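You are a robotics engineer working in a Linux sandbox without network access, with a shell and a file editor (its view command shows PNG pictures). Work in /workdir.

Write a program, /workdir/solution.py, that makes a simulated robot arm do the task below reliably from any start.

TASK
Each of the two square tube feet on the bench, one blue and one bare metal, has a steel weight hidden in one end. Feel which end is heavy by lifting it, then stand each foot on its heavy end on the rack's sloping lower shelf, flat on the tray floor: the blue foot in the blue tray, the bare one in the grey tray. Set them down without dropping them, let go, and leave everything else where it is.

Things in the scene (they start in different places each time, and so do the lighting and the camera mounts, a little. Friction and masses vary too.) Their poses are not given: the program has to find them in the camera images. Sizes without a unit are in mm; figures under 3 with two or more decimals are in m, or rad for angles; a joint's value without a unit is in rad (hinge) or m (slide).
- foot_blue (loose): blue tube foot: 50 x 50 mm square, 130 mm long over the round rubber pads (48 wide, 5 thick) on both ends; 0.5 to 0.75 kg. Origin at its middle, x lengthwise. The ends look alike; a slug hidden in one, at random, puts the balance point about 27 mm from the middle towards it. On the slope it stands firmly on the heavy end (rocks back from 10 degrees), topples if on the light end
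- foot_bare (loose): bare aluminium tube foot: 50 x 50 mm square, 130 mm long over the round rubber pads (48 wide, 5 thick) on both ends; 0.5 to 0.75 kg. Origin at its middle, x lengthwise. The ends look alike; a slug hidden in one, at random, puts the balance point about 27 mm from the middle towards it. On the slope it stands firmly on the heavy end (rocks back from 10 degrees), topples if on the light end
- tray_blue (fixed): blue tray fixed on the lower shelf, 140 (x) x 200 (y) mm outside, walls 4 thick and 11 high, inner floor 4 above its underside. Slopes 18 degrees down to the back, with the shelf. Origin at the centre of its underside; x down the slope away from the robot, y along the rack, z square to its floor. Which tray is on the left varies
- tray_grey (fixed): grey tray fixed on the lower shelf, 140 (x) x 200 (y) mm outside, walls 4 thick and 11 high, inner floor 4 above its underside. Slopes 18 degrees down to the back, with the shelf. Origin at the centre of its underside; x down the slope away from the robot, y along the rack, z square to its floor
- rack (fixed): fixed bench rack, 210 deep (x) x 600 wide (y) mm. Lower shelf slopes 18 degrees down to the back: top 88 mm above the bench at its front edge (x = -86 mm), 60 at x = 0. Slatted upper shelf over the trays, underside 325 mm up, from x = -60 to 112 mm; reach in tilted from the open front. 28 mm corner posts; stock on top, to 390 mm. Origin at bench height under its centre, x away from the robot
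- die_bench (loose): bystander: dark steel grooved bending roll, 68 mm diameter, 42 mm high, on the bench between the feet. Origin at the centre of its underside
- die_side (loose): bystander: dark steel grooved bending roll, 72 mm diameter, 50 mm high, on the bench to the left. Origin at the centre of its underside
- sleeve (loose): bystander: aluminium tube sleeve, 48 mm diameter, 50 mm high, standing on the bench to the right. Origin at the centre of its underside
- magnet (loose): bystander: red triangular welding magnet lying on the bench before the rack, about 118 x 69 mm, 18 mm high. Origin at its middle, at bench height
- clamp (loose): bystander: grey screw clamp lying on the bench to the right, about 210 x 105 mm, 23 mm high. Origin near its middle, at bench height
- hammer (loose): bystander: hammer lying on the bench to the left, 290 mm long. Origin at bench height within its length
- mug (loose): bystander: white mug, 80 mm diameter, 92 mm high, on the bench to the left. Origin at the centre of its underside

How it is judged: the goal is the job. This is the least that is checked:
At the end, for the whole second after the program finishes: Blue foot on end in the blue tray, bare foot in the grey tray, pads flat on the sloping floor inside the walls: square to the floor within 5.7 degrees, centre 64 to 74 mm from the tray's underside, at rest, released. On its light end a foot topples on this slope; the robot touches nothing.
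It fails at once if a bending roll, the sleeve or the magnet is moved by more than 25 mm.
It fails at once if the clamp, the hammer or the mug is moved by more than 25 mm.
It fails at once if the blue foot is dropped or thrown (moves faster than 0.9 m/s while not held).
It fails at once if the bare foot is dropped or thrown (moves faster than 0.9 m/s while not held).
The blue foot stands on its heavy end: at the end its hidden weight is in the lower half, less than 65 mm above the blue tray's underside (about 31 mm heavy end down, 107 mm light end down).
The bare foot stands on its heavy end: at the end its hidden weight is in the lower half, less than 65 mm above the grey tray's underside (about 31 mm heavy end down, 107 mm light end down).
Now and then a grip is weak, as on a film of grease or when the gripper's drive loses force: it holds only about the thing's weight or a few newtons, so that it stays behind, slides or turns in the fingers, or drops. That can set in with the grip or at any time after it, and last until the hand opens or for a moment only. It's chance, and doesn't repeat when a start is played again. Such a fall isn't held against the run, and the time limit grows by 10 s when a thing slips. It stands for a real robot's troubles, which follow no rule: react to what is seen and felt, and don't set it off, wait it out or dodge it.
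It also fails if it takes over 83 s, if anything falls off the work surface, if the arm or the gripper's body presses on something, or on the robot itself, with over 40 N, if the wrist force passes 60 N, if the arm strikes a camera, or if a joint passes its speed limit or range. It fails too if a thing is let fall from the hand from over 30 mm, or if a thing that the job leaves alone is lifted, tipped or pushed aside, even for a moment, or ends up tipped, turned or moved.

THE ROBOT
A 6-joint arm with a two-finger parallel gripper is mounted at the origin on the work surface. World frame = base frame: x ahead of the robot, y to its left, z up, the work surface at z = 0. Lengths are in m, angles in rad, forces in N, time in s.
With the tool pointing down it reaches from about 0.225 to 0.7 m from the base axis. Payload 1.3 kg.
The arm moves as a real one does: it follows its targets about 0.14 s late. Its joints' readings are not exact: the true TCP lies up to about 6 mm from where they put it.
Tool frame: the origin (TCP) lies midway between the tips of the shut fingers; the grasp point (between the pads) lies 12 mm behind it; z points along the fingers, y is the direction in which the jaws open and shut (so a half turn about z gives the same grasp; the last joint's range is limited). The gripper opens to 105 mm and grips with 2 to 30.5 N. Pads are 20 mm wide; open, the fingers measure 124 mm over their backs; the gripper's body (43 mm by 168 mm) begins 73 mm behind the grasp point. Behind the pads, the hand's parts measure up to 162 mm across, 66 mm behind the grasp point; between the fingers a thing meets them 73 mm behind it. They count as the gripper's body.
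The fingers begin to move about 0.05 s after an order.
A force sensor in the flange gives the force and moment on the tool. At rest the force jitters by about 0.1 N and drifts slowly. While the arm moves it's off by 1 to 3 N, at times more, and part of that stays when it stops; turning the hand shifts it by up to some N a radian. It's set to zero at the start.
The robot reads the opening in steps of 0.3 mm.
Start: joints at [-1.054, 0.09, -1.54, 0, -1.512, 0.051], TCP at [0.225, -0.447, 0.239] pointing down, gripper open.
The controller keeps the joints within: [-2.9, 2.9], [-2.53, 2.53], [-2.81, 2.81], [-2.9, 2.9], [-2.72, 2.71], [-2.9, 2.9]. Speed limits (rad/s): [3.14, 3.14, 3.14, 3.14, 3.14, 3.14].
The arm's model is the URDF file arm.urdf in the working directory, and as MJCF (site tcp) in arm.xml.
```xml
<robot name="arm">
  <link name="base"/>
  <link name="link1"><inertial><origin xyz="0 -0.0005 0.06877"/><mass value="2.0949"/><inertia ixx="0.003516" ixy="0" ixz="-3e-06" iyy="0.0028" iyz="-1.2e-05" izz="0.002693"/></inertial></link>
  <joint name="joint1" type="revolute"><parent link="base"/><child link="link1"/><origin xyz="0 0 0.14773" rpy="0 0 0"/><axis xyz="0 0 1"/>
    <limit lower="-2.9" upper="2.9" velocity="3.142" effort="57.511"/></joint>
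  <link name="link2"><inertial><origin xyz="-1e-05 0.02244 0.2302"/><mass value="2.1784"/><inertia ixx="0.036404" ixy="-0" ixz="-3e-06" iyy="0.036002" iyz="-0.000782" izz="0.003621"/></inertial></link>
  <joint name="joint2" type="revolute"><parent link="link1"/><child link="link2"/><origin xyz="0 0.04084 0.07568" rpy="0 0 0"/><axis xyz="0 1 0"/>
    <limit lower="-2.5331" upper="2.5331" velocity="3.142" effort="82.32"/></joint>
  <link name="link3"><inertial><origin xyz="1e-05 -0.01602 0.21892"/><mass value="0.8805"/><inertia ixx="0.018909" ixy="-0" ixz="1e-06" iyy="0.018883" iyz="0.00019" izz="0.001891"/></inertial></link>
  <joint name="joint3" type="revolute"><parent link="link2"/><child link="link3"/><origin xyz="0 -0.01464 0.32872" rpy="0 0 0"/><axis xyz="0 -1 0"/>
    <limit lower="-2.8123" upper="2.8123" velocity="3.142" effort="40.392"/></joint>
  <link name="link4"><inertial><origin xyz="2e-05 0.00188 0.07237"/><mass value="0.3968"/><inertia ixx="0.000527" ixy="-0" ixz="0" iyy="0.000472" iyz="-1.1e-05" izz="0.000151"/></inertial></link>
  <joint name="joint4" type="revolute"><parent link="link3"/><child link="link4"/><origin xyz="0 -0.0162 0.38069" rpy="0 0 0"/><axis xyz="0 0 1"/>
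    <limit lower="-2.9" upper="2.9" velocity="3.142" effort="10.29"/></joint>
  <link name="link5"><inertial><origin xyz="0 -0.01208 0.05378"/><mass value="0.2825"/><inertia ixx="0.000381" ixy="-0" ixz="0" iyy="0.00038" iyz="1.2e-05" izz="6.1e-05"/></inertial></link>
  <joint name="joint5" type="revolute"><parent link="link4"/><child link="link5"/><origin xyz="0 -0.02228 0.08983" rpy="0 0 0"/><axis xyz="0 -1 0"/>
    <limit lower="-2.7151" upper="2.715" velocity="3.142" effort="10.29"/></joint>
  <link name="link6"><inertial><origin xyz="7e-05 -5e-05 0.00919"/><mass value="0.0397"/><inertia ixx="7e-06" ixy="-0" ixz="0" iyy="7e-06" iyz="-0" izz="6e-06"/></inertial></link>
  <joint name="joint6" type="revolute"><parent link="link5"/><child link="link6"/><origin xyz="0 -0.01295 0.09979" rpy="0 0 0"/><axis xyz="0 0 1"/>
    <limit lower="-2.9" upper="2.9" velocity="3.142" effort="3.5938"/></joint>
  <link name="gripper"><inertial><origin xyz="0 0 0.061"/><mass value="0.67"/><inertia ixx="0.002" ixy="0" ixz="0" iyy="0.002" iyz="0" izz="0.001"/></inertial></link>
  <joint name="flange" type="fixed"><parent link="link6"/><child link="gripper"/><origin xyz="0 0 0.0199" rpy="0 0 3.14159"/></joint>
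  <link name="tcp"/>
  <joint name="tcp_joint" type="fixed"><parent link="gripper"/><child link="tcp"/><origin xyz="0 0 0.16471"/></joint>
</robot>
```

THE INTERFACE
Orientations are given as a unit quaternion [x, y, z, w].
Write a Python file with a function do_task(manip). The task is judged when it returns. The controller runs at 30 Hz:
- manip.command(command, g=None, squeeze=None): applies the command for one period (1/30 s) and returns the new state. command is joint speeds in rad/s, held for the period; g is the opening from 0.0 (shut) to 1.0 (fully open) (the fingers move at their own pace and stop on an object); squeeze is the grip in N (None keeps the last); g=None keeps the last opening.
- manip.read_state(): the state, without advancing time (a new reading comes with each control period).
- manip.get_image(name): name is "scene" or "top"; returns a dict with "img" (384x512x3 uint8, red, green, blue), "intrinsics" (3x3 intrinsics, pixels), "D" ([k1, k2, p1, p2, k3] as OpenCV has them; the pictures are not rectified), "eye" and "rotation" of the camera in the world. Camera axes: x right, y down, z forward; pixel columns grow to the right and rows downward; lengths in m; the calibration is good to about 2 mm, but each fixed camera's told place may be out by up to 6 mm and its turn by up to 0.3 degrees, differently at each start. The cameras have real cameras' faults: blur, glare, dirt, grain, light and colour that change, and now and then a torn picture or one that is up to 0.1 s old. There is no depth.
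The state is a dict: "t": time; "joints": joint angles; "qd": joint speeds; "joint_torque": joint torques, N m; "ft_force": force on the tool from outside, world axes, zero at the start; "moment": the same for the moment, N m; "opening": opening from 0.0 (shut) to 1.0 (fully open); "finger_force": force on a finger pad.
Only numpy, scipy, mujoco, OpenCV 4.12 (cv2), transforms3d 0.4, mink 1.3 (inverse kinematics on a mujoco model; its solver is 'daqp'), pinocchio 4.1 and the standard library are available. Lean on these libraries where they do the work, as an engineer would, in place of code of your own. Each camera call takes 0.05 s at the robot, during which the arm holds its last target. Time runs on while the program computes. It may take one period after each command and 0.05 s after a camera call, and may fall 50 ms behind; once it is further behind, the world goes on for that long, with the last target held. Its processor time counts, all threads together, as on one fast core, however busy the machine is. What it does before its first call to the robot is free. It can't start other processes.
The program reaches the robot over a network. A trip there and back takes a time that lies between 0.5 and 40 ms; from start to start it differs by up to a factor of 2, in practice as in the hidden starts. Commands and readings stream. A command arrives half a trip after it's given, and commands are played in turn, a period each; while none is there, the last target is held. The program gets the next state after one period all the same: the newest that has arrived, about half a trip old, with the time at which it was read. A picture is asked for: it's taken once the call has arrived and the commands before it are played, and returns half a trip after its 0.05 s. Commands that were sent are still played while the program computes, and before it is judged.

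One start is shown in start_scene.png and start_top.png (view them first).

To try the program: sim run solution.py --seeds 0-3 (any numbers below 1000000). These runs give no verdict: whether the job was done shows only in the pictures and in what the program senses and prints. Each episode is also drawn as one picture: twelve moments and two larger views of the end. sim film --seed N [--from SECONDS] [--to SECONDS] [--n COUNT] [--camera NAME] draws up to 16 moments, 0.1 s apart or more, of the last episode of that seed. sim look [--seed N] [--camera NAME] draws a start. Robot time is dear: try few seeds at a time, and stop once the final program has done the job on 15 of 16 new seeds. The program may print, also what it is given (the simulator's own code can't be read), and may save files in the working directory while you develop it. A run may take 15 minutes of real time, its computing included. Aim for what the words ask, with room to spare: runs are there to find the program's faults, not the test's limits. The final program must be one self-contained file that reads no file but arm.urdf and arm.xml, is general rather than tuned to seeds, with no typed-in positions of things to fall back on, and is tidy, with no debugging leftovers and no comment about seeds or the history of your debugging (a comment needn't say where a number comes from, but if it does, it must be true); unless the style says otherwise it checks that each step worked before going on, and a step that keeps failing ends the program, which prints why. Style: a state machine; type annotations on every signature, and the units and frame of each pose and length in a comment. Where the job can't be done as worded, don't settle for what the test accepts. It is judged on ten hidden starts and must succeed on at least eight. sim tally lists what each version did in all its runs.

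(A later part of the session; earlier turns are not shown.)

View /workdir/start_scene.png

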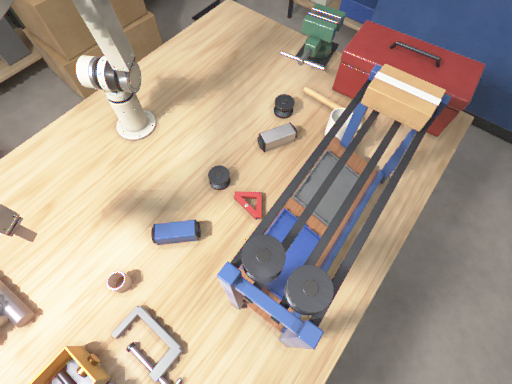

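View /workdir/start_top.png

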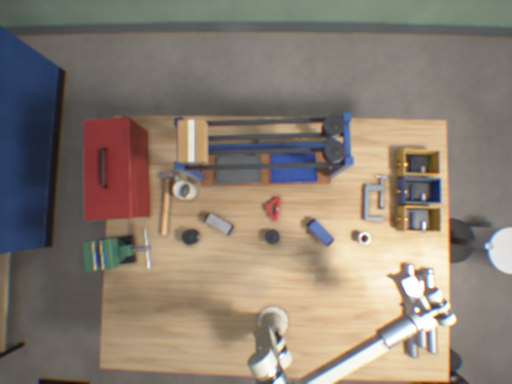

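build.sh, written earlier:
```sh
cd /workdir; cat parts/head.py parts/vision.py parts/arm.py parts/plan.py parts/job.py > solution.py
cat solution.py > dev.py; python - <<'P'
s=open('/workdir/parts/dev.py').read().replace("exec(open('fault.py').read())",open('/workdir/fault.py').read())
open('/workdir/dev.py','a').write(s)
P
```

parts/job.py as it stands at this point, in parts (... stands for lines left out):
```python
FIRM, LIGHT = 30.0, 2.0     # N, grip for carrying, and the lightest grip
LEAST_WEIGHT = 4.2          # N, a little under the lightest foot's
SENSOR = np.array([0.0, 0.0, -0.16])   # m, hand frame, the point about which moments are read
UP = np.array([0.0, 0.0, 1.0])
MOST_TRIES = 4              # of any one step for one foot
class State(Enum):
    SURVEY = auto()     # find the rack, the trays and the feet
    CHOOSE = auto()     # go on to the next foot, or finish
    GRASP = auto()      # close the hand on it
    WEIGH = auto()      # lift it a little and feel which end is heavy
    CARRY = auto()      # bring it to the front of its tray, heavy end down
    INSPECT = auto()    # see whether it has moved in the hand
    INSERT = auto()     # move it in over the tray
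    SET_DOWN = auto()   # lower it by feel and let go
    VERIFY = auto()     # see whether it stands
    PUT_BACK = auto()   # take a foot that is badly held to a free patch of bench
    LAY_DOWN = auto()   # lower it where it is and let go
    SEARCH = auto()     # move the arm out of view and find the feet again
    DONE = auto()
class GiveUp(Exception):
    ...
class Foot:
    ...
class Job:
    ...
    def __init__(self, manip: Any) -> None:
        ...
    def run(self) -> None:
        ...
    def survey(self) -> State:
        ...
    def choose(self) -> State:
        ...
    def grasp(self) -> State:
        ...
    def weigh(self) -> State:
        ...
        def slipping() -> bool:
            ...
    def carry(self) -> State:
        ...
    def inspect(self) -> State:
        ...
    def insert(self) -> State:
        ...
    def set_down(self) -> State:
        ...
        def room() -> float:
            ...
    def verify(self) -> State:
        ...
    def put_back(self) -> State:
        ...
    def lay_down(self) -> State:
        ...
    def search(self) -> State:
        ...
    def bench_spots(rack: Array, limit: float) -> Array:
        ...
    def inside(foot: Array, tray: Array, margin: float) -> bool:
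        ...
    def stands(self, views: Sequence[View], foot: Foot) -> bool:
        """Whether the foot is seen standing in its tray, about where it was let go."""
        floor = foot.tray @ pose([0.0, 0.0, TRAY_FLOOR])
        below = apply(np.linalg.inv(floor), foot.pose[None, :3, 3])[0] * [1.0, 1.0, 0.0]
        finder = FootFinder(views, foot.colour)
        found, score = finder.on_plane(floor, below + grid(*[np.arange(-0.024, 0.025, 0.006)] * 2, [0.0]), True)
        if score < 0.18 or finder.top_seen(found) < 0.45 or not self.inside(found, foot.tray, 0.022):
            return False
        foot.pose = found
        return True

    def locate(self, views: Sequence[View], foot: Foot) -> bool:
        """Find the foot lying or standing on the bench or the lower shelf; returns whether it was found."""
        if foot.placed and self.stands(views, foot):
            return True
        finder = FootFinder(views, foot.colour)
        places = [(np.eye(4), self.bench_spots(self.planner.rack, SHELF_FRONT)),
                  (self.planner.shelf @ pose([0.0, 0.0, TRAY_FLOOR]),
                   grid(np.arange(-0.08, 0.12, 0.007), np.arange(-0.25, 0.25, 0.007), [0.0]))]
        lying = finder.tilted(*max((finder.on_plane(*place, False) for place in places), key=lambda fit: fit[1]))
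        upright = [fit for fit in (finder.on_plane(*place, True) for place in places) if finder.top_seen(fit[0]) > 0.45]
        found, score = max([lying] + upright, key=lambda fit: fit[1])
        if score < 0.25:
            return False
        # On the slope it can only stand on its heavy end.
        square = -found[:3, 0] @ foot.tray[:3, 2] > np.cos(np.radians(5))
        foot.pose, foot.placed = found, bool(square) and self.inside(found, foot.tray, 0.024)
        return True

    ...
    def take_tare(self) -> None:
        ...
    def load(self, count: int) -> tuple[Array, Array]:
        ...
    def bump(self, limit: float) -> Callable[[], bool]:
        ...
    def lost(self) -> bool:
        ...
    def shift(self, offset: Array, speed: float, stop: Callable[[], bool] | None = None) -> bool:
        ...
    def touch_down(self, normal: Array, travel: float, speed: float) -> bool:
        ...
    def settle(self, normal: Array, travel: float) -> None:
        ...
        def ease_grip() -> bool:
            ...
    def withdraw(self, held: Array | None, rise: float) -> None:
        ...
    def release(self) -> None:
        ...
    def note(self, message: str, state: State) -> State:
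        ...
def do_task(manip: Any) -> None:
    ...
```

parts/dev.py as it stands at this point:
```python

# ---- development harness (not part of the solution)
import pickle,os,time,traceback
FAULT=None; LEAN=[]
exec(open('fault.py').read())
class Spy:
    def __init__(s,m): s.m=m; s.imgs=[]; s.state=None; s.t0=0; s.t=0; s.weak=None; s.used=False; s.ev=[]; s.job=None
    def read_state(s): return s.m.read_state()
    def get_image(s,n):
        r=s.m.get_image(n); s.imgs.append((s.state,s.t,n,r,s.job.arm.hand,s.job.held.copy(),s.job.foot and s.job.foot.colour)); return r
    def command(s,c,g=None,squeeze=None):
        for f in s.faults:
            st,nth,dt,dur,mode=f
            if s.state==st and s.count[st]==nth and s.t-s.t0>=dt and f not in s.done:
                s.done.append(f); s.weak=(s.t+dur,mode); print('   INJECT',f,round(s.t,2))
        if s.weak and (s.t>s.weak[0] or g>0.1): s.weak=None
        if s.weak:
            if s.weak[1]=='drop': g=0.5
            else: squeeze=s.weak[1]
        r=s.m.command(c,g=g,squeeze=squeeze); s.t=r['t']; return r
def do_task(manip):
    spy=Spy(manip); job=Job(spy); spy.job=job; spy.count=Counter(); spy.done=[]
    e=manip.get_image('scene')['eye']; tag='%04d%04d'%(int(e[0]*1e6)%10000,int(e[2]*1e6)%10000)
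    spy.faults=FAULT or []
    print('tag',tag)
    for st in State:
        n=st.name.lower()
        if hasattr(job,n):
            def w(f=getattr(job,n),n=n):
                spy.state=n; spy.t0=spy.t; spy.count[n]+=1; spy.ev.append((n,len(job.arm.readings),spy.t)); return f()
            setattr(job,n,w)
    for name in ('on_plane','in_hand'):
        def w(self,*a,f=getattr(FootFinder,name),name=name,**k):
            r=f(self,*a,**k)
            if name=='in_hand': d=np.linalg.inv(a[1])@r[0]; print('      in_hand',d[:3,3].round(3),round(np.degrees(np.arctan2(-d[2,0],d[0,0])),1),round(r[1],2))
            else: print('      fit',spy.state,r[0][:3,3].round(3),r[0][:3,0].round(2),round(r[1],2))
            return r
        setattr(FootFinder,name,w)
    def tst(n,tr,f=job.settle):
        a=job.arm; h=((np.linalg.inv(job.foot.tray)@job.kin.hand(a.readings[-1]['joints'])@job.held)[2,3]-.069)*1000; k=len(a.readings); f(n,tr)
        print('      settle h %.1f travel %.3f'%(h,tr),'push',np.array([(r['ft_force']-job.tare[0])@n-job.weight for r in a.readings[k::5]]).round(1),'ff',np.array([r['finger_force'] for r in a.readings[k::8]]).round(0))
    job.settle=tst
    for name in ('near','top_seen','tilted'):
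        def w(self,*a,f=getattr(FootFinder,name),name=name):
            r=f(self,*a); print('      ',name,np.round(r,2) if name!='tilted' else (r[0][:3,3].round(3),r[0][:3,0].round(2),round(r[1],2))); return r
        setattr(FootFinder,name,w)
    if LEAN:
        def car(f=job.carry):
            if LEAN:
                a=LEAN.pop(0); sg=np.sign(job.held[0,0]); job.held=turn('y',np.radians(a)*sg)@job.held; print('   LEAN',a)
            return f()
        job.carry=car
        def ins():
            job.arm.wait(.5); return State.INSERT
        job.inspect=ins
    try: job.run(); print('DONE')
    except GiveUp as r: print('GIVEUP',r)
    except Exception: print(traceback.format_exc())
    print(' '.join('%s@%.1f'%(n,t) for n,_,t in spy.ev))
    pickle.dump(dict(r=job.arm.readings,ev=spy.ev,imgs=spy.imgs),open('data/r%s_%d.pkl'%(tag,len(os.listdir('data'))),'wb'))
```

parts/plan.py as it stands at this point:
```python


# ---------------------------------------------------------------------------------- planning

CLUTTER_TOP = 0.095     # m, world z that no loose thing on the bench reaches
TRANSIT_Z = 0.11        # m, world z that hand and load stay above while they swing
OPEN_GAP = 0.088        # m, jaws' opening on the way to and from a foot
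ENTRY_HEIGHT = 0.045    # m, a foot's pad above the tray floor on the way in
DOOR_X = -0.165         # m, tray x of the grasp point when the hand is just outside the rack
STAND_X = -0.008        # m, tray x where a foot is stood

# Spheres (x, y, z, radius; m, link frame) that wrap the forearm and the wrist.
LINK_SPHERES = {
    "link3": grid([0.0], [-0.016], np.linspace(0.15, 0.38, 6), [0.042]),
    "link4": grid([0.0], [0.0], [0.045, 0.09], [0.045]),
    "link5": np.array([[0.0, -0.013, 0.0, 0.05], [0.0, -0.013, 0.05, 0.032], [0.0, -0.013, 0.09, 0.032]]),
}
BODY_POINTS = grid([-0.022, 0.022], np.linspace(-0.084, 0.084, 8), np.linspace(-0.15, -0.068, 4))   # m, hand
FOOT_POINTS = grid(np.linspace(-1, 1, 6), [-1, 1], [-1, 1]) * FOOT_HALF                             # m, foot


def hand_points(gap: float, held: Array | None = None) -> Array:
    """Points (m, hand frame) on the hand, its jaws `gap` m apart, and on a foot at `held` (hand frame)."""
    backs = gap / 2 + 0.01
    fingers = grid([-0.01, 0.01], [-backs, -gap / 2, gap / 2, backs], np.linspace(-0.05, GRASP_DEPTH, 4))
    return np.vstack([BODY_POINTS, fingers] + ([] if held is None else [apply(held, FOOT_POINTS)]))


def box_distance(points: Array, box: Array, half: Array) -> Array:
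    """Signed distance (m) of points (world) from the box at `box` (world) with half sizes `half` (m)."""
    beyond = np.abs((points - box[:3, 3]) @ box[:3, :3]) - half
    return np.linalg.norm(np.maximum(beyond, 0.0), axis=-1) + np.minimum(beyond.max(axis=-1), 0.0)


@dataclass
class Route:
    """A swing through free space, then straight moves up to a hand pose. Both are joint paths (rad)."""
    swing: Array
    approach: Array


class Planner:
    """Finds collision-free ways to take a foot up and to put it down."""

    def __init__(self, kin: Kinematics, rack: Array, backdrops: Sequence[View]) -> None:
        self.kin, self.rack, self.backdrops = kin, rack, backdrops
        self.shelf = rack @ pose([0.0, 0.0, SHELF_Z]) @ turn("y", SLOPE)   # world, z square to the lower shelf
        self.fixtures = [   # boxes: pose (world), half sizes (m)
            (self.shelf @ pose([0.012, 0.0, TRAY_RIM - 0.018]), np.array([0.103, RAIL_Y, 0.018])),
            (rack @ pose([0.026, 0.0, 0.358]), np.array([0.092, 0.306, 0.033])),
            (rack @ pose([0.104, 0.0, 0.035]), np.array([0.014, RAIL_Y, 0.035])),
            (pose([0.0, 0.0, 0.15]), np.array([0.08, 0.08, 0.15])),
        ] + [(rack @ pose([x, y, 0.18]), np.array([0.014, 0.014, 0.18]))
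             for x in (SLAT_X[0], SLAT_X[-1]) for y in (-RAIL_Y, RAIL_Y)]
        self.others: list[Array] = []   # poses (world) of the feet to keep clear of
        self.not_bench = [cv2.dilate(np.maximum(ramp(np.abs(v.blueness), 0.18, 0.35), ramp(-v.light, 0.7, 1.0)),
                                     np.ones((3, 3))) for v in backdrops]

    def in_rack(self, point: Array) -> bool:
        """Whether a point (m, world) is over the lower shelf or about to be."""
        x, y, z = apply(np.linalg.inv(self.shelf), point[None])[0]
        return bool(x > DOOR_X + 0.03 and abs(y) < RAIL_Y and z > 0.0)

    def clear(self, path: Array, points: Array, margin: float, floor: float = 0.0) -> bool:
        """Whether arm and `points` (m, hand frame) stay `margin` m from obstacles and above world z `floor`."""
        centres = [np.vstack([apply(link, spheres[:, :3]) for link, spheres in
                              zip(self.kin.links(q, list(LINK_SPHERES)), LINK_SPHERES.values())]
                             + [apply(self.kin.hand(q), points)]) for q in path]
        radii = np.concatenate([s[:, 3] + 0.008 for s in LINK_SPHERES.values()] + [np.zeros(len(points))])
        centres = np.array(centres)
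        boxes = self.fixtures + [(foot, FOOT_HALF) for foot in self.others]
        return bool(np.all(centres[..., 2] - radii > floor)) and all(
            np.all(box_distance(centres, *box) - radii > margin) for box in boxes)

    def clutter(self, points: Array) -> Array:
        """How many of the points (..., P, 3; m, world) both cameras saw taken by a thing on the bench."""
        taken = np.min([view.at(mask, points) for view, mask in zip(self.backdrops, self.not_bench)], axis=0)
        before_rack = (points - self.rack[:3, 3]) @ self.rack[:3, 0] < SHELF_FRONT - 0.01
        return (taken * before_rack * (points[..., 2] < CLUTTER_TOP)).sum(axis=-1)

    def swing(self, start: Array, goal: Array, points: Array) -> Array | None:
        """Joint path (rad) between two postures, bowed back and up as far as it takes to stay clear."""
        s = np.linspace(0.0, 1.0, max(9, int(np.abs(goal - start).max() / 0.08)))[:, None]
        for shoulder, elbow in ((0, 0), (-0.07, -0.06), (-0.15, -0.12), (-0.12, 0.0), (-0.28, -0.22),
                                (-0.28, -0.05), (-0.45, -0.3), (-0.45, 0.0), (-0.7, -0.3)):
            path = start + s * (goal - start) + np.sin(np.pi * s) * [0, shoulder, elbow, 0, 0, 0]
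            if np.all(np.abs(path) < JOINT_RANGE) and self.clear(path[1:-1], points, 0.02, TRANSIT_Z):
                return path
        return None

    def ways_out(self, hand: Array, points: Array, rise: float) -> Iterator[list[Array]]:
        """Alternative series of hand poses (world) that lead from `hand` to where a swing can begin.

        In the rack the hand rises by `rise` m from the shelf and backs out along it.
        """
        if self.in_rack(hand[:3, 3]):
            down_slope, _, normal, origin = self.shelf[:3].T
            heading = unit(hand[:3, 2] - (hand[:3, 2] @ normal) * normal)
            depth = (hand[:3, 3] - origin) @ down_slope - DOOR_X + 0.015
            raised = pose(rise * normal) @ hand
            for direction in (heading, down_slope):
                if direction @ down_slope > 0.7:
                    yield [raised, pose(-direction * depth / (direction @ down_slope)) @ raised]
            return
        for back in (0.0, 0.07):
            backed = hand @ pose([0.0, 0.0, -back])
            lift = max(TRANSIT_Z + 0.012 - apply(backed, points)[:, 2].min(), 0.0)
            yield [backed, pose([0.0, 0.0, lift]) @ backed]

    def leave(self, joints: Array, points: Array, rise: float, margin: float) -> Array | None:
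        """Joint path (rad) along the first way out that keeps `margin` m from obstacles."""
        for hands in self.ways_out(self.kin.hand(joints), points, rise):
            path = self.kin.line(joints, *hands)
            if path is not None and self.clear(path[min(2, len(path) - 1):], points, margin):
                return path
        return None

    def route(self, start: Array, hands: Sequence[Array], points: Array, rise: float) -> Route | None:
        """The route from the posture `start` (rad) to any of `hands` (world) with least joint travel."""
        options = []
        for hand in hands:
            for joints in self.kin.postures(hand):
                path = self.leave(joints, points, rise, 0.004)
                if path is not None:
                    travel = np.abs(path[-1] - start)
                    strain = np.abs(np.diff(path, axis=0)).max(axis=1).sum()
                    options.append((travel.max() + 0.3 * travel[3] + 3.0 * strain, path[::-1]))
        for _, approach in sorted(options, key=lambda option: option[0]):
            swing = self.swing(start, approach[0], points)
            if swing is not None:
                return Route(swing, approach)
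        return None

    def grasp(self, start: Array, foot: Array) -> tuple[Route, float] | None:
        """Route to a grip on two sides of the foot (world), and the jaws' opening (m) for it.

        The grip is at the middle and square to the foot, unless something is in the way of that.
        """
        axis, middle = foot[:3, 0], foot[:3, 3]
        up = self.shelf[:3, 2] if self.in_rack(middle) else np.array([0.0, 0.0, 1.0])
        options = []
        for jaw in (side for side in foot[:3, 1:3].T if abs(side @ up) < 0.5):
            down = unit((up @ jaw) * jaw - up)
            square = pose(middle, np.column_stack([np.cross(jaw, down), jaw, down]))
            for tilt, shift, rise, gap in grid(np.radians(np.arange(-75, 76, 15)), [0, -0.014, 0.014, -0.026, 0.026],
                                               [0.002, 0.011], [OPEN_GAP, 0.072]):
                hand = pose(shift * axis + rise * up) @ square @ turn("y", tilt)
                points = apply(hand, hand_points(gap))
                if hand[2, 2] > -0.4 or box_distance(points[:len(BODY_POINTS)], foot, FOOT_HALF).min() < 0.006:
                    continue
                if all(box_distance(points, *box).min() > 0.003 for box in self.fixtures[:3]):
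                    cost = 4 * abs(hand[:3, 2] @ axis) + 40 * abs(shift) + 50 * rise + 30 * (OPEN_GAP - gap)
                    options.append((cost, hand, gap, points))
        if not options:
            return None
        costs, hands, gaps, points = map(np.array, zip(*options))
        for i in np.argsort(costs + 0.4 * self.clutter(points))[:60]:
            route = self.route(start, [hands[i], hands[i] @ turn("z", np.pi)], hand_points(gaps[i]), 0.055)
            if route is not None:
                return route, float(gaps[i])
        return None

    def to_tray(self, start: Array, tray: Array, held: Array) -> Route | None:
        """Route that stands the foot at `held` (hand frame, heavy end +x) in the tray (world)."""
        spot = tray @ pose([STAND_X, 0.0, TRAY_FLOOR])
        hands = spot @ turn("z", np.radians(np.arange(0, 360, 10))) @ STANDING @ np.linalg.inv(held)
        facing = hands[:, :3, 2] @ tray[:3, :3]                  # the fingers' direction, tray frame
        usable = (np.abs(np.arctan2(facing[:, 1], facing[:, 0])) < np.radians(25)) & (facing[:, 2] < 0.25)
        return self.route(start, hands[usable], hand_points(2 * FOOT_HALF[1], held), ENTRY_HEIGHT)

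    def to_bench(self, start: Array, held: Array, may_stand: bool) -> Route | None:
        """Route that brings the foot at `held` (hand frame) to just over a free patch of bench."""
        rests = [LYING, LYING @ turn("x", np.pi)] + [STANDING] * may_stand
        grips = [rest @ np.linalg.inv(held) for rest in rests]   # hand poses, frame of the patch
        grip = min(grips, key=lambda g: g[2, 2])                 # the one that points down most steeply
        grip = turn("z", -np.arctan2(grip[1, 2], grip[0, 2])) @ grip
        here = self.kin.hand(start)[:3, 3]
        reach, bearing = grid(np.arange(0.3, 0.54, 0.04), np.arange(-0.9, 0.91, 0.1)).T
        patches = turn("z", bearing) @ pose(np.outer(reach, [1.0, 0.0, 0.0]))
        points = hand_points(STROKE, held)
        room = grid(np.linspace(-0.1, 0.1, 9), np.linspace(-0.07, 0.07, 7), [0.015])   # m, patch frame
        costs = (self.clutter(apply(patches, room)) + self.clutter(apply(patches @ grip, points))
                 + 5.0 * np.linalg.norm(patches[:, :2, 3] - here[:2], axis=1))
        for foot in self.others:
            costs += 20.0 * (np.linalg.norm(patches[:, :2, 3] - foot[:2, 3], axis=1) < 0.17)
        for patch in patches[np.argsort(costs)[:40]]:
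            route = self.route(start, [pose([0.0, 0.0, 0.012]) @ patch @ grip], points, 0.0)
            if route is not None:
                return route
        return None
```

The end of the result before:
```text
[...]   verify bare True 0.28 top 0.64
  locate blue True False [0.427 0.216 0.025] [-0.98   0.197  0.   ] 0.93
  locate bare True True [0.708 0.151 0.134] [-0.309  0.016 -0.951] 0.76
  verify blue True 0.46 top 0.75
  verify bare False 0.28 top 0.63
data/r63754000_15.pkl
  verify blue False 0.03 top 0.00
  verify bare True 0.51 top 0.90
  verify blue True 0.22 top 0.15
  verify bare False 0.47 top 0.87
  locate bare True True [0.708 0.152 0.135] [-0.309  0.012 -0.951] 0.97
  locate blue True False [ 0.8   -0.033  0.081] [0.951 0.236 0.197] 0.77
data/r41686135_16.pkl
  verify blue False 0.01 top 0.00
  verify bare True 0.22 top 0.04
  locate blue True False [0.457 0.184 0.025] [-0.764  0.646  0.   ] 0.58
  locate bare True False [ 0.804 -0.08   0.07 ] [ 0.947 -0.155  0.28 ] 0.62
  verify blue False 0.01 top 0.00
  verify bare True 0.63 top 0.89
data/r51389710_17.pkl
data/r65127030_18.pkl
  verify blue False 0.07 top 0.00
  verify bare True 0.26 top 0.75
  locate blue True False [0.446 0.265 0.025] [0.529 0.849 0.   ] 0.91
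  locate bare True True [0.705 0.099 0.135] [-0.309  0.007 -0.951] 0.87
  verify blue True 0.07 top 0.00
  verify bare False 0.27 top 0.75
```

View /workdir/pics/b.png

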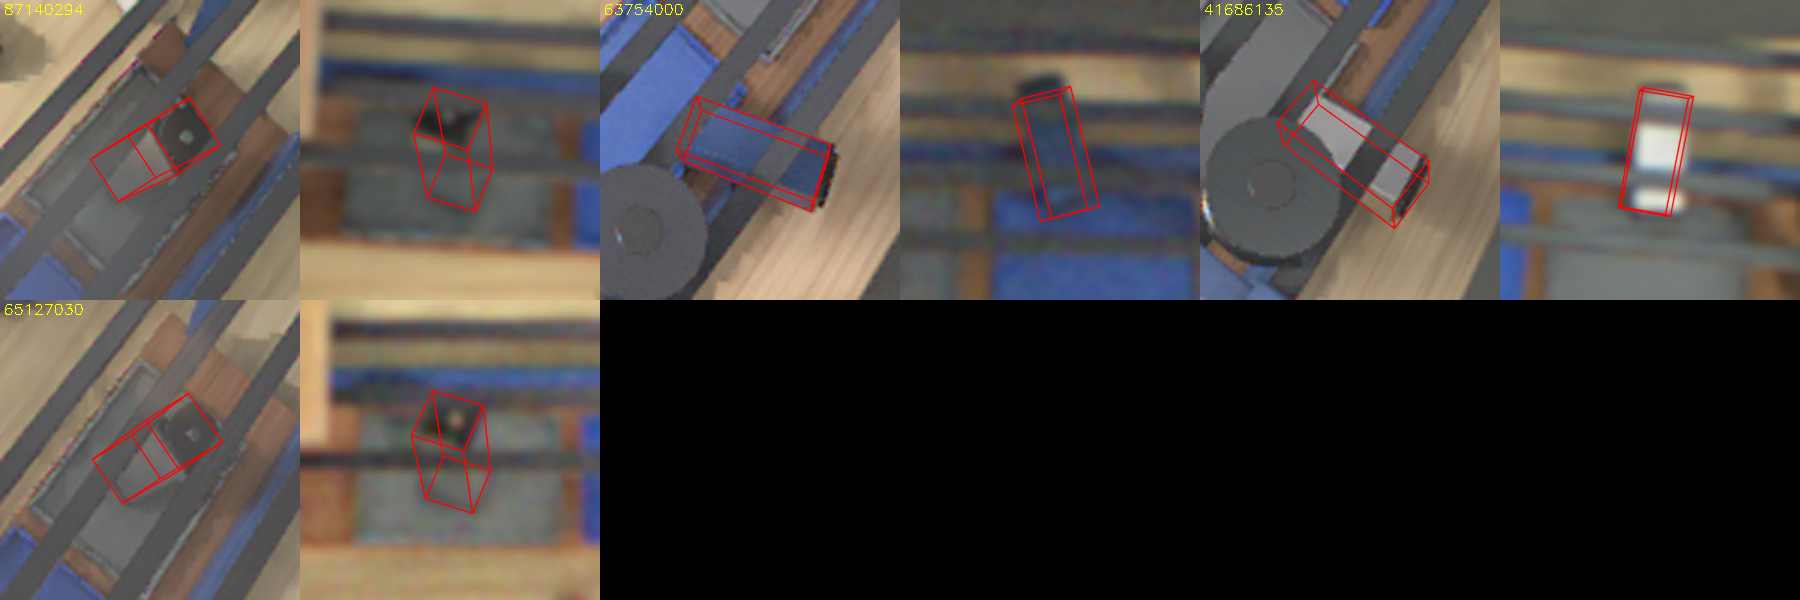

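```bash
cd /workdir; python - <<'E'
s=open('parts/job.py').read()
s=s.replace("score < 0.18 or finder.top_seen(found) < 0.45","score < 0.12 or finder.top_seen(found) < 0.35")
s=s.replace('''        finder = FootFinder(views, foot.colour)
        places =''','''        finder = FootFinder(views, foot.colour)
        if foot is not self.foot and not foot.placed and finder.near(foot.pose) > 0.45:
            return True
        places =''')
open('parts/job.py','w').write(s)
s=open('parts/dev.py').read()
a=s.index('    if LEAN:'); b=s.index('    try: job.run')
s=s[:a]+'''    if LEAN:
        def car(f=job.carry):
            if LEAN:
                a=LEAN.pop(0); sg=np.sign(job.held[0,0]); A=job.arm; print('   LEAN',a); z=A.hand[2,3]
                job.shift((job.rest_z+.005-z)*UP,.1); A.wait(.3); A.set_jaws(.07,30.); A.follow(job.kin.line(A.joints,A.hand@turn('y',np.radians(a)*sg)),.1); A.wait(.3); A.set_jaws(0.,30.)
                job.shift((z+.02-A.hand[2,3])*UP,.1)
            return f()
        job.carry=car
        def ins(f=job.inspect):
            h=job.held.copy(); r=f(); print('      (inspect said',r,')'); job.held=h; job.weighed=True; return State.INSERT
        job.inspect=ins
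'''+s[b:]
open('parts/dev.py','w').write(s)
E
echo "LEAN=[18,26]" > fault.py; sh build.sh; sim run dev.py --seeds 16-17
```

```text
seed 16: ran (47.54 s, 0.92 s of it while the program computed)
  peaks (forces smoothed over 0.04 s; joint_speed as a share of its limit): {'wrist_N': 7.23, 'joint_speed': 0.51}
  printed:
    tag 65127030
          fit survey [0.446 0.265 0.025] [0.52 0.86 0.  ] 0.57
          fit survey [ 0.42  -0.233  0.025] [-0.96  0.27  0.  ] 0.62
      6.3 s  bare foot: it weighs 6.1 N, 23 mm from its middle
       LEAN 18
          in_hand [-0.    -0.005  0.011] -26.9 0.55
           near 0.38
     16.1 s  bare foot: it has turned 27 degrees in the hand
          (inspect said State.PUT_BACK )
          settle h 9.7 travel 0.017 push [-0.7  3.4  6.3  3.2  2.3  1.7  1.3  2.4  2.8] ff [30. 10.  2.  2.  2.  2.]
          fit verify [0.728 0.092 0.128] [-0.31  0.01 -0.95] 0.26
           top_seen 0.68
     23.0 s  bare foot: it stands in its tray
     29.1 s  blue foot: it weighs 6.3 N, 22 mm from its middle
       LEAN 26
          in_hand [ 0.014 -0.002  0.002] -25.3 0.47
           near 0.31
     39.0 s  blue foot: it has turned 25 degrees in the hand
          (inspect said State.PUT_BACK )
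          settle h 13.7 travel 0.019 push [-0.7  3.7  5.7  3.   2.5  3.   1.7  1.9  1.5  0.2] ff [30.  9.  2.  2.  2.  2.  2.]
          fit verify [ 0.732 -0.116  0.125] [-0.31  0.01 -0.95] 0.25
           top_seen 0.43
          fit verify [0.73  0.094 0.127] [-0.31  0.01 -0.95] 0.27
           top_seen 0.68
     45.7 s  blue foot: it stands in its tray
    DONE
    survey@0.0 choose@0.0 grasp@0.0 weigh@5.0 carry@12.8 inspect@15.2 insert@16.1 set_down@18.0 verify@22.8 choose@23.0 grasp@23.0 weigh@27.8 carry@35.7 inspect@38.1 insert@39.0 set_down@40.8 verify@45.5 choose@45.7
seed 17: ran (59.32 s, 1.12 s of it while the program computed)
  peaks (forces smoothed over 0.04 s; joint_speed as a share of its limit): {'wrist_N': 7.5, 'joint_speed': 0.51}
  printed:
    tag 51389710
          fit survey [0.459 0.257 0.025] [0.92 0.39 0.  ] 0.65
          fit survey [ 0.443 -0.265  0.025] [0.5  0.86 0.  ] 0.66
      6.4 s  bare foot: it weighs 6.9 N, 24 mm from its middle
       LEAN 18
          in_hand [ 0.02  -0.002 -0.001] 18.0 0.4
           near 0.34
          (inspect said State.INSERT )
          settle h 7.1 travel 0.016 push [-2.   1.3  4.6  4.7  0.   2.1  3.   2.7  3.3] ff [30. 22.  2.  2.  2.  2.]
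          fit verify [ 0.727 -0.157  0.128] [-0.31  0.   -0.95] 0.49
           top_seen 0.83
     22.5 s  bare foot: it stands in its tray
     28.5 s  blue foot: the grip is weak (it carries 1.4 N)
          fit search [ 0.725 -0.159  0.129] [-0.31  0.   -0.95] 0.46
           top_seen 0.82
          fit search [0.459 0.257 0.025] [0.93 0.37 0.  ] 0.65
          fit search [ 0.732 -0.132  0.085] [-0.21  0.98  0.07] 0.06
           tilted (array([0.459, 0.257, 0.025]), array([0.93, 0.37, 0.  ]), 0.65)
          fit search [0.425 0.238 0.065] [ 0. -0. -1.] 0.21
           top_seen 0.3
          fit search [ 0.707 -0.084  0.135] [-0.31  0.   -0.95] 0.06
           top_seen 0.09
     33.7 s  blue foot: found it again
     40.7 s  blue foot: it weighs 6.8 N, 29 mm from its middle
       LEAN 26
          in_hand [ 0.01  -0.006 -0.   ] 26.3 0.62
           near 0.36
     50.3 s  blue foot: it has turned 26 degrees in the hand
          (inspect said State.PUT_BACK )
          settle h 2.0 travel 0.015 push [-0.8  3.2  6.2  2.7  2.5  2.5  1.7  0.1 -0.4] ff [30. 13.  2.  2.  2.  2.]
          fit verify [0.71  0.08  0.135] [-0.31  0.   -0.95] 0.53
           top_seen 0.81
          fit verify [ 0.727 -0.159  0.128] [-0.31  0.   -0.95] 0.49
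           top_seen 0.81
     57.4 s  blue foot: it stands in its tray
    DONE
    survey@0.0 choose@0.0 grasp@0.0 weigh@5.2 carry@12.9 inspect@14.7 insert@15.7 set_down@17.5 verify@22.3 choose@22.5 grasp@22.5 weigh@27.2 lay_down@28.5 search@29.9 choose@33.7 grasp@33.7 weigh@39.4 carry@47.3 inspect@49.3 insert@50.3 set_down@52.2 verify@57.2 choose@57.4
seed 16 drawn, picture: /workdir/pics/film_21_16.png
seed 17 drawn, picture: /workdir/pics/film_21_17.png
2 run
```

View /workdir/pics/film_21_16.png

```bash
cd /workdir; sim film --seed 16 --from 40 --to 45.5 --n 12 --camera scene
```

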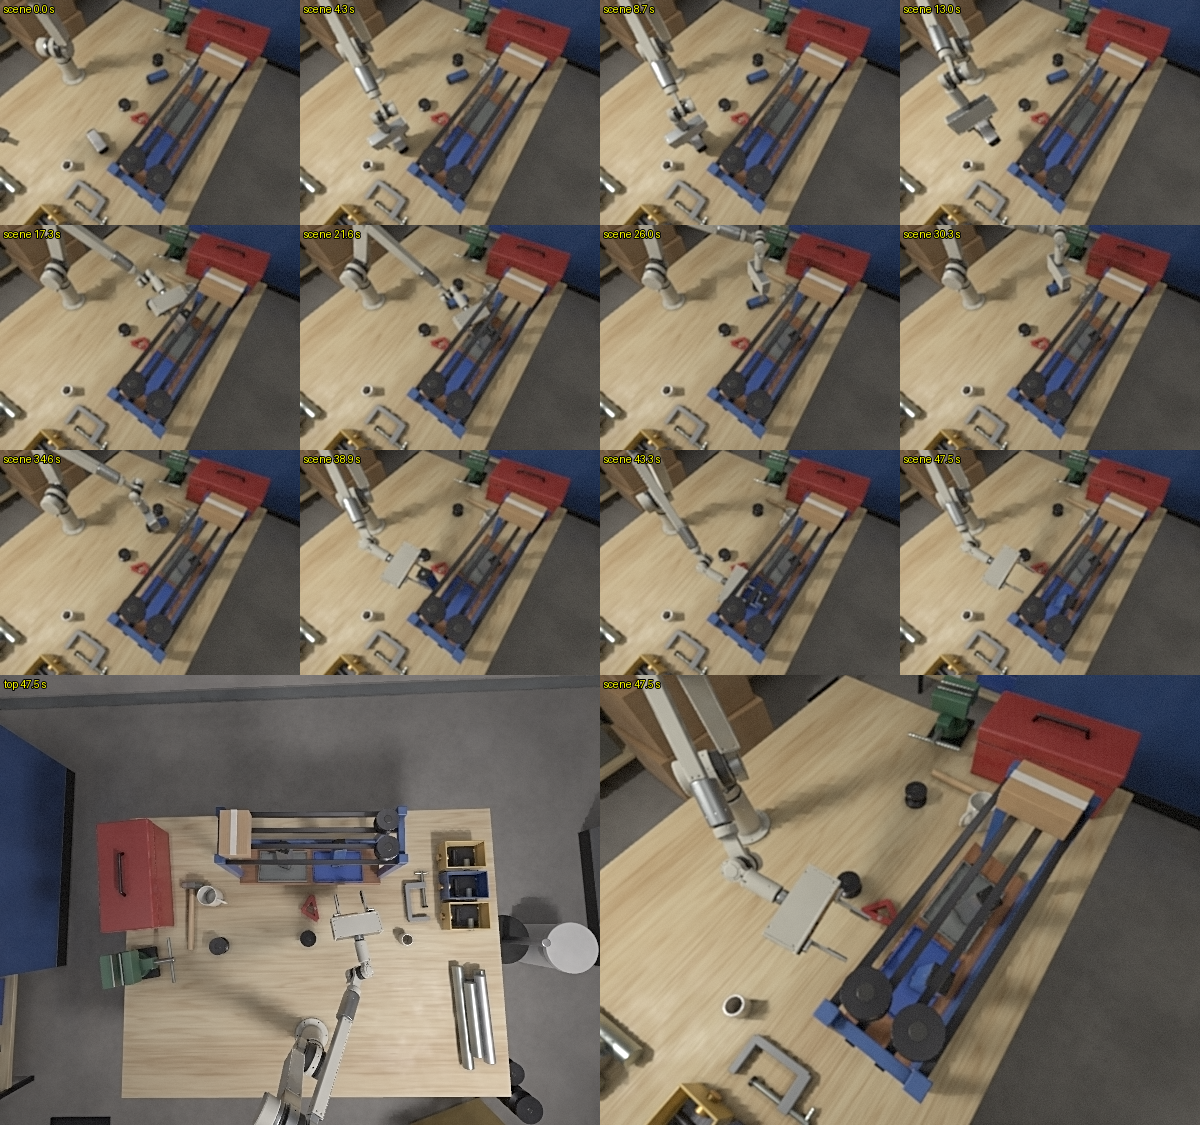

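```text
picture: /workdir/pics/part_0_16.png
```

```bash
cd /workdir; sed -i 's/^STAND_X = -0.008 /STAND_X = -0.013 /' parts/plan.py
python - <<'E'
s=open('parts/job.py').read()
s=s.replace('''        found, score = finder.on_plane(floor, below + grid(*[np.arange(-0.024, 0.025, 0.006)] * 2, [0.0]), True)
''','''        nearby = grid(np.arange(-0.024, 0.043, 0.006), np.arange(-0.024, 0.025, 0.006), [0.0])   # m, tray axes
        found, score = finder.on_plane(floor, below + nearby, standing=True)
''')
open('parts/job.py','w').write(s)
s=open('parts/dev.py').read()
s=s.replace("spy.faults=FAULT or []","spy.faults=(FAULT or {}).get(tag,[])")
open('parts/dev.py','w').write(s)
E
cat > fault.py <<'E'
FAULT={'87140294':[('carry',1,0.9,99,2.)],'63754000':[('carry',1,0.2,0.6,4.)],'09823807':[('insert',1,1.0,99,2.)],'41686135':[('weigh',1,1.7,99,4.),('inspect',1,0.1,99,2.)]}
E
sh build.sh; sim run dev.py --seeds 12-15
```

```text
seed 12: ran (47.75 s, 0.97 s of it while the program computed)
  peaks (forces smoothed over 0.04 s; joint_speed as a share of its limit): {'wrist_N': 13.8, 'joint_speed': 0.52}
  printed:
    tag 87140294
          fit survey [0.427 0.217 0.025] [-0.98  0.2   0.  ] 0.67
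          fit survey [ 0.459 -0.243  0.025] [0.51 0.86 0.  ] 0.63
      6.2 s  bare foot: it weighs 7.2 N, 26 mm from its middle
       INJECT ('carry', 1, 0.9, 99, 2.0) 8.38
      8.8 s  bare foot: it fell on the way
           near 0.67
          fit search [ 0.541 -0.117  0.025] [0.33 0.94 0.  ] 0.67
          fit search [ 0.628 -0.116  0.113] [-0.87  0.41  0.29] 0.09
           tilted (array([ 0.541, -0.117,  0.025]), array([0.33, 0.94, 0.  ]), 0.67)
          fit search [ 0.558 -0.068  0.065] [ 0.  0. -1.] 0.17
           top_seen 0.16
          fit search [ 0.646 -0.062  0.15 ] [-0.31  0.02 -0.95] 0.03
           top_seen 0.0
     11.7 s  bare foot: found it again
     18.0 s  bare foot: it weighs 7.3 N, 26 mm from its middle
          in_hand [0.013 0.006 0.003] 0.2 0.49
           near 0.49
          settle h 3.0 travel 0.014 push [-1.9  2.8  6.   3.8  4.3  3.4  3.4  3.8] ff [30. 17.  2.  2.  2.]
          fit verify [0.708 0.152 0.134] [-0.31  0.02 -0.95] 0.3
           top_seen 0.63
     29.0 s  bare foot: it stands in its tray
     35.0 s  blue foot: it weighs 6.2 N, 20 mm from its middle
          in_hand [ 0.016  0.    -0.005] 1.5 0.55
           near 0.53
          settle h 5.0 travel 0.010 push [-0.8  3.4  5.6  3.2  3.8  3.4  3.5] ff [30.  9.  2.  2.  2.]
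          fit verify [ 0.692 -0.068  0.135] [-0.31  0.02 -0.95] 0.44
           top_seen 0.7
          fit verify [0.705 0.152 0.134] [-0.31  0.02 -0.95] 0.3
           top_seen 0.61
     45.8 s  blue foot: it stands in its tray
    DONE
    survey@0.0 choose@0.0 grasp@0.0 weigh@5.0 carry@7.5 search@8.8 choose@11.7 grasp@11.7 weigh@16.8 carry@19.2 inspect@21.4 insert@22.2 set_down@24.0 verify@28.8 choose@29.0 grasp@29.0 weigh@33.8 carry@36.2 inspect@38.3 insert@39.2 set_down@41.0 verify@45.6 choose@45.8
seed 13: ran (12.19 s, 0.38 s of it while the program computed)
  peaks (forces smoothed over 0.04 s; joint_speed as a share of its limit): {'wrist_N': 7.44, 'joint_speed': 0.49}
  printed:
    tag 63754000
          fit survey [0.435 0.255 0.025] [1.   0.08 0.  ] 0.66
          fit survey [ 0.415 -0.195  0.025] [0.04 1.   0.  ] 0.6
      6.0 s  bare foot: it weighs 6.0 N, 21 mm from its middle
       INJECT ('carry', 1, 0.2, 0.6, 4.0) 7.44
          in_hand [0.01  0.008 0.028] -72.8 0.62
           near 0.22
     10.9 s  bare foot: it has turned 73 degrees in the hand
    Traceback (most recent call last):
      File "/workdir/dev.py", line 1213, in do_task
        try: job.run(); print('DONE')
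             ~~~~~~~^^
      File "/workdir/dev.py", line 826, in run
        state = getattr(self, state.name.lower())()
      File "/workdir/dev.py", line 1185, in w
        spy.state=n; spy.t0=spy.t; spy.count[n]+=1; spy.ev.append((n,len(job.arm.readings),spy.t)); return f()
                                                                                                           ~^^
      File "/workdir/dev.py", line 996, in put_back
        route = self.planner.to_bench(self.arm.joints, self.held, self.weighed)
      File "/workdir/dev.py", line 744, in to_bench
        rests = [LYING, LYING @ turn("x", np.pi)] + [STANDING] * may_stand
                                                    ~~~~~~~~~~~^~~~~~~~~~~
    TypeError: can't multiply sequence by non-int of type 'numpy.bool'
    
    survey@0.0 choose@0.0 grasp@0.0 weigh@4.7 carry@7.2 inspect@9.8 put_back@10.9
seed 14: ran (38.23 s, 1.03 s of it while the program computed)
  peaks (forces smoothed over 0.04 s; joint_speed as a share of its limit): {'wrist_N': 8.32, 'joint_speed': 0.55}
  printed:
    tag 09823807
          fit survey [ 0.442 -0.178  0.025] [0.12 0.99 0.  ] 0.61
          fit survey [0.444 0.219 0.025] [-0.97  0.24  0.  ] 0.65
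      6.2 s  blue foot: it weighs 6.2 N, 27 mm from its middle
          in_hand [0.015 0.009 0.003] -4.8 0.67
           near 0.6
       INJECT ('insert', 1, 1.0, 99, 2.0) 11.44
     13.6 s  blue foot: it hangs lower than it did and touched the rack
          in_hand [-0.032 -0.002  0.072] 8.2 0.32
           near 0.13
     14.6 s  blue foot: it fell in front of the rack
           near 0.64
          fit search [0.616 0.164 0.025] [0.13 0.99 0.  ] 0.22
          fit search [0.695 0.11  0.093] [-0.95  0.03  0.31] 0.46
           tilted (array([0.695, 0.11 , 0.093]), array([-0.95,  0.03,  0.31]), 0.46)
          fit search [0.627 0.158 0.065] [ 0. -0. -1.] 0.2
           top_seen 0.03
          fit search [0.683 0.117 0.139] [-0.31 -0.02 -0.95] 0.65
           top_seen 0.91
     17.8 s  blue foot: it stands in its tray
     24.9 s  bare foot: it weighs 7.5 N, 28 mm from its middle
          in_hand [ 0.006  0.002 -0.011] 10.2 0.52
           near 0.5
          settle h 7.4 travel 0.021 push [-2.2  2.5  5.   2.6  2.8  2.6  2.6  2.8  3.4  3.1  3. ] ff [30. 17.  2.  2.  2.  2.  2.]
          fit verify [0.682 0.116 0.139] [-0.31 -0.02 -0.95] 0.68
           top_seen 0.93
          fit verify [ 0.704 -0.122  0.137] [-0.31 -0.02 -0.95] 0.6
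           top_seen 0.87
     36.3 s  bare foot: it stands in its tray
    DONE
    survey@0.0 choose@0.0 grasp@0.0 weigh@5.0 carry@7.4 inspect@9.4 insert@10.4 inspect@13.6 search@14.6 choose@17.8 grasp@17.8 weigh@23.6 carry@26.1 inspect@28.2 insert@29.2 set_down@31.0 verify@36.1 choose@36.3
seed 15: ran (40.58 s, 1.72 s of it while the program computed)
  peaks (forces smoothed over 0.04 s; joint_speed as a share of its limit): {'wrist_N': 32.18, 'joint_speed': 0.57}
  printed:
    tag 41686135
          fit survey [0.457 0.184 0.025] [-0.76  0.65  0.  ] 0.7
          fit survey [ 0.422 -0.221  0.025] [-0.49  0.87  0.  ] 0.66
      6.0 s  bare foot: it weighs 7.0 N, 26 mm from its middle
       INJECT ('weigh', 1, 1.7, 99, 4.0) 6.47
      6.6 s  bare foot: it slipped while being lifted
          settle h -122.7 travel 0.059 push [ 1.5  6.2  5.9  6.3  6.7  6.8  6.8  6.5  6.9  7.2  6.8  6.6  6.5 17.7
     27.3 28.6] ff [4. 4. 4. 4. 4. 4. 4. 4. 4. 4.]
           near 0.71
          fit search [ 0.392 -0.222  0.025] [-0.64  0.77  0.  ] 0.16
          fit search [ 0.624 -0.195  0.113] [ 0.94 -0.11 -0.31] 0.02
           tilted (array([ 0.392, -0.222,  0.025]), array([-0.64,  0.77,  0.  ]), 0.16)
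          fit search [ 0.426 -0.229  0.065] [ 0.  0. -1.] 0.36
           top_seen 0.84
          fit search [0.68  0.081 0.144] [-0.31  0.02 -0.95] 0.01
           top_seen 0.0
     12.7 s  bare foot: found it again
       INJECT ('inspect', 1, 0.1, 99, 2.0) 21.42
          in_hand [-0.012  0.007 -0.065] 66.2 0.28
           near 0.21
     22.3 s  bare foot: it fell in front of the rack
           near 0.71
          fit search [ 0.55  -0.033  0.025] [0.98 0.18 0.  ] 0.2
          fit search [ 0.626 -0.073  0.115] [-0.94  0.11  0.31] 0.12
           tilted (array([ 0.55 , -0.033,  0.025]), array([0.98, 0.18, 0.  ]), 0.2)
          fit search [ 0.546 -0.063  0.065] [-0. -0. -1.] 0.42
           top_seen 0.85
          fit search [ 0.646 -0.058  0.151] [-0.31  0.02 -0.95] 0.04
           top_seen 0.0
     25.7 s  bare foot: found it again
     29.4 s  bare foot: the hand met something on its way in
           near 0.71
          fit search [ 0.551 -0.033  0.025] [0.98 0.19 0.  ] 0.2
          fit search [ 0.63  -0.072  0.114] [-0.95  0.1   0.31] 0.11
           tilted (array([ 0.551, -0.033,  0.025]), array([0.98, 0.19, 0.  ]), 0.2)
          fit search [ 0.546 -0.064  0.065] [ 0. -0. -1.] 0.42
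           top_seen 0.84
          fit search [ 0.646 -0.059  0.151] [-0.31  0.02 -0.95] 0.04
           top_seen 0.0
     32.2 s  bare foot: found it again
     35.6 s  bare foot: the hand met something on its way in
           near 0.71
          fit search [ 0.55  -0.032  0.025] [0.98 0.19 0.  ] 0.2
          fit search [ 0.63  -0.072  0.114] [-0.95  0.1   0.31] 0.11
           tilted (array([ 0.55 , -0.032,  0.025]), array([0.98, 0.19, 0.  ]), 0.2)
          fit search [ 0.546 -0.064  0.065] [ 0.  0. -1.] 0.42
           top_seen 0.85
          fit search [ 0.645 -0.058  0.152] [-0.31  0.02 -0.95] 0.04
           top_seen 0.0
     38.5 s  bare foot: found it again
    GIVEUP step GRASP keeps failing
    survey@0.0 choose@0.0 grasp@0.0 weigh@4.8 lay_down@6.6 search@9.9 choose@12.7 grasp@12.7 weigh@17.2 carry@19.8 inspect@21.3 search@22.3 choose@25.7 grasp@25.7 search@29.4 choose@32.2 grasp@32.2 search@35.6 choose@38.5
seed 12 drawn, picture: /workdir/pics/film_25_12.png
seed 13 drawn, picture: /workdir/pics/film_25_13.png
seed 14 drawn, picture: /workdir/pics/film_25_14.png
seed 15 drawn, picture: /workdir/pics/film_25_15.png
4 run
```

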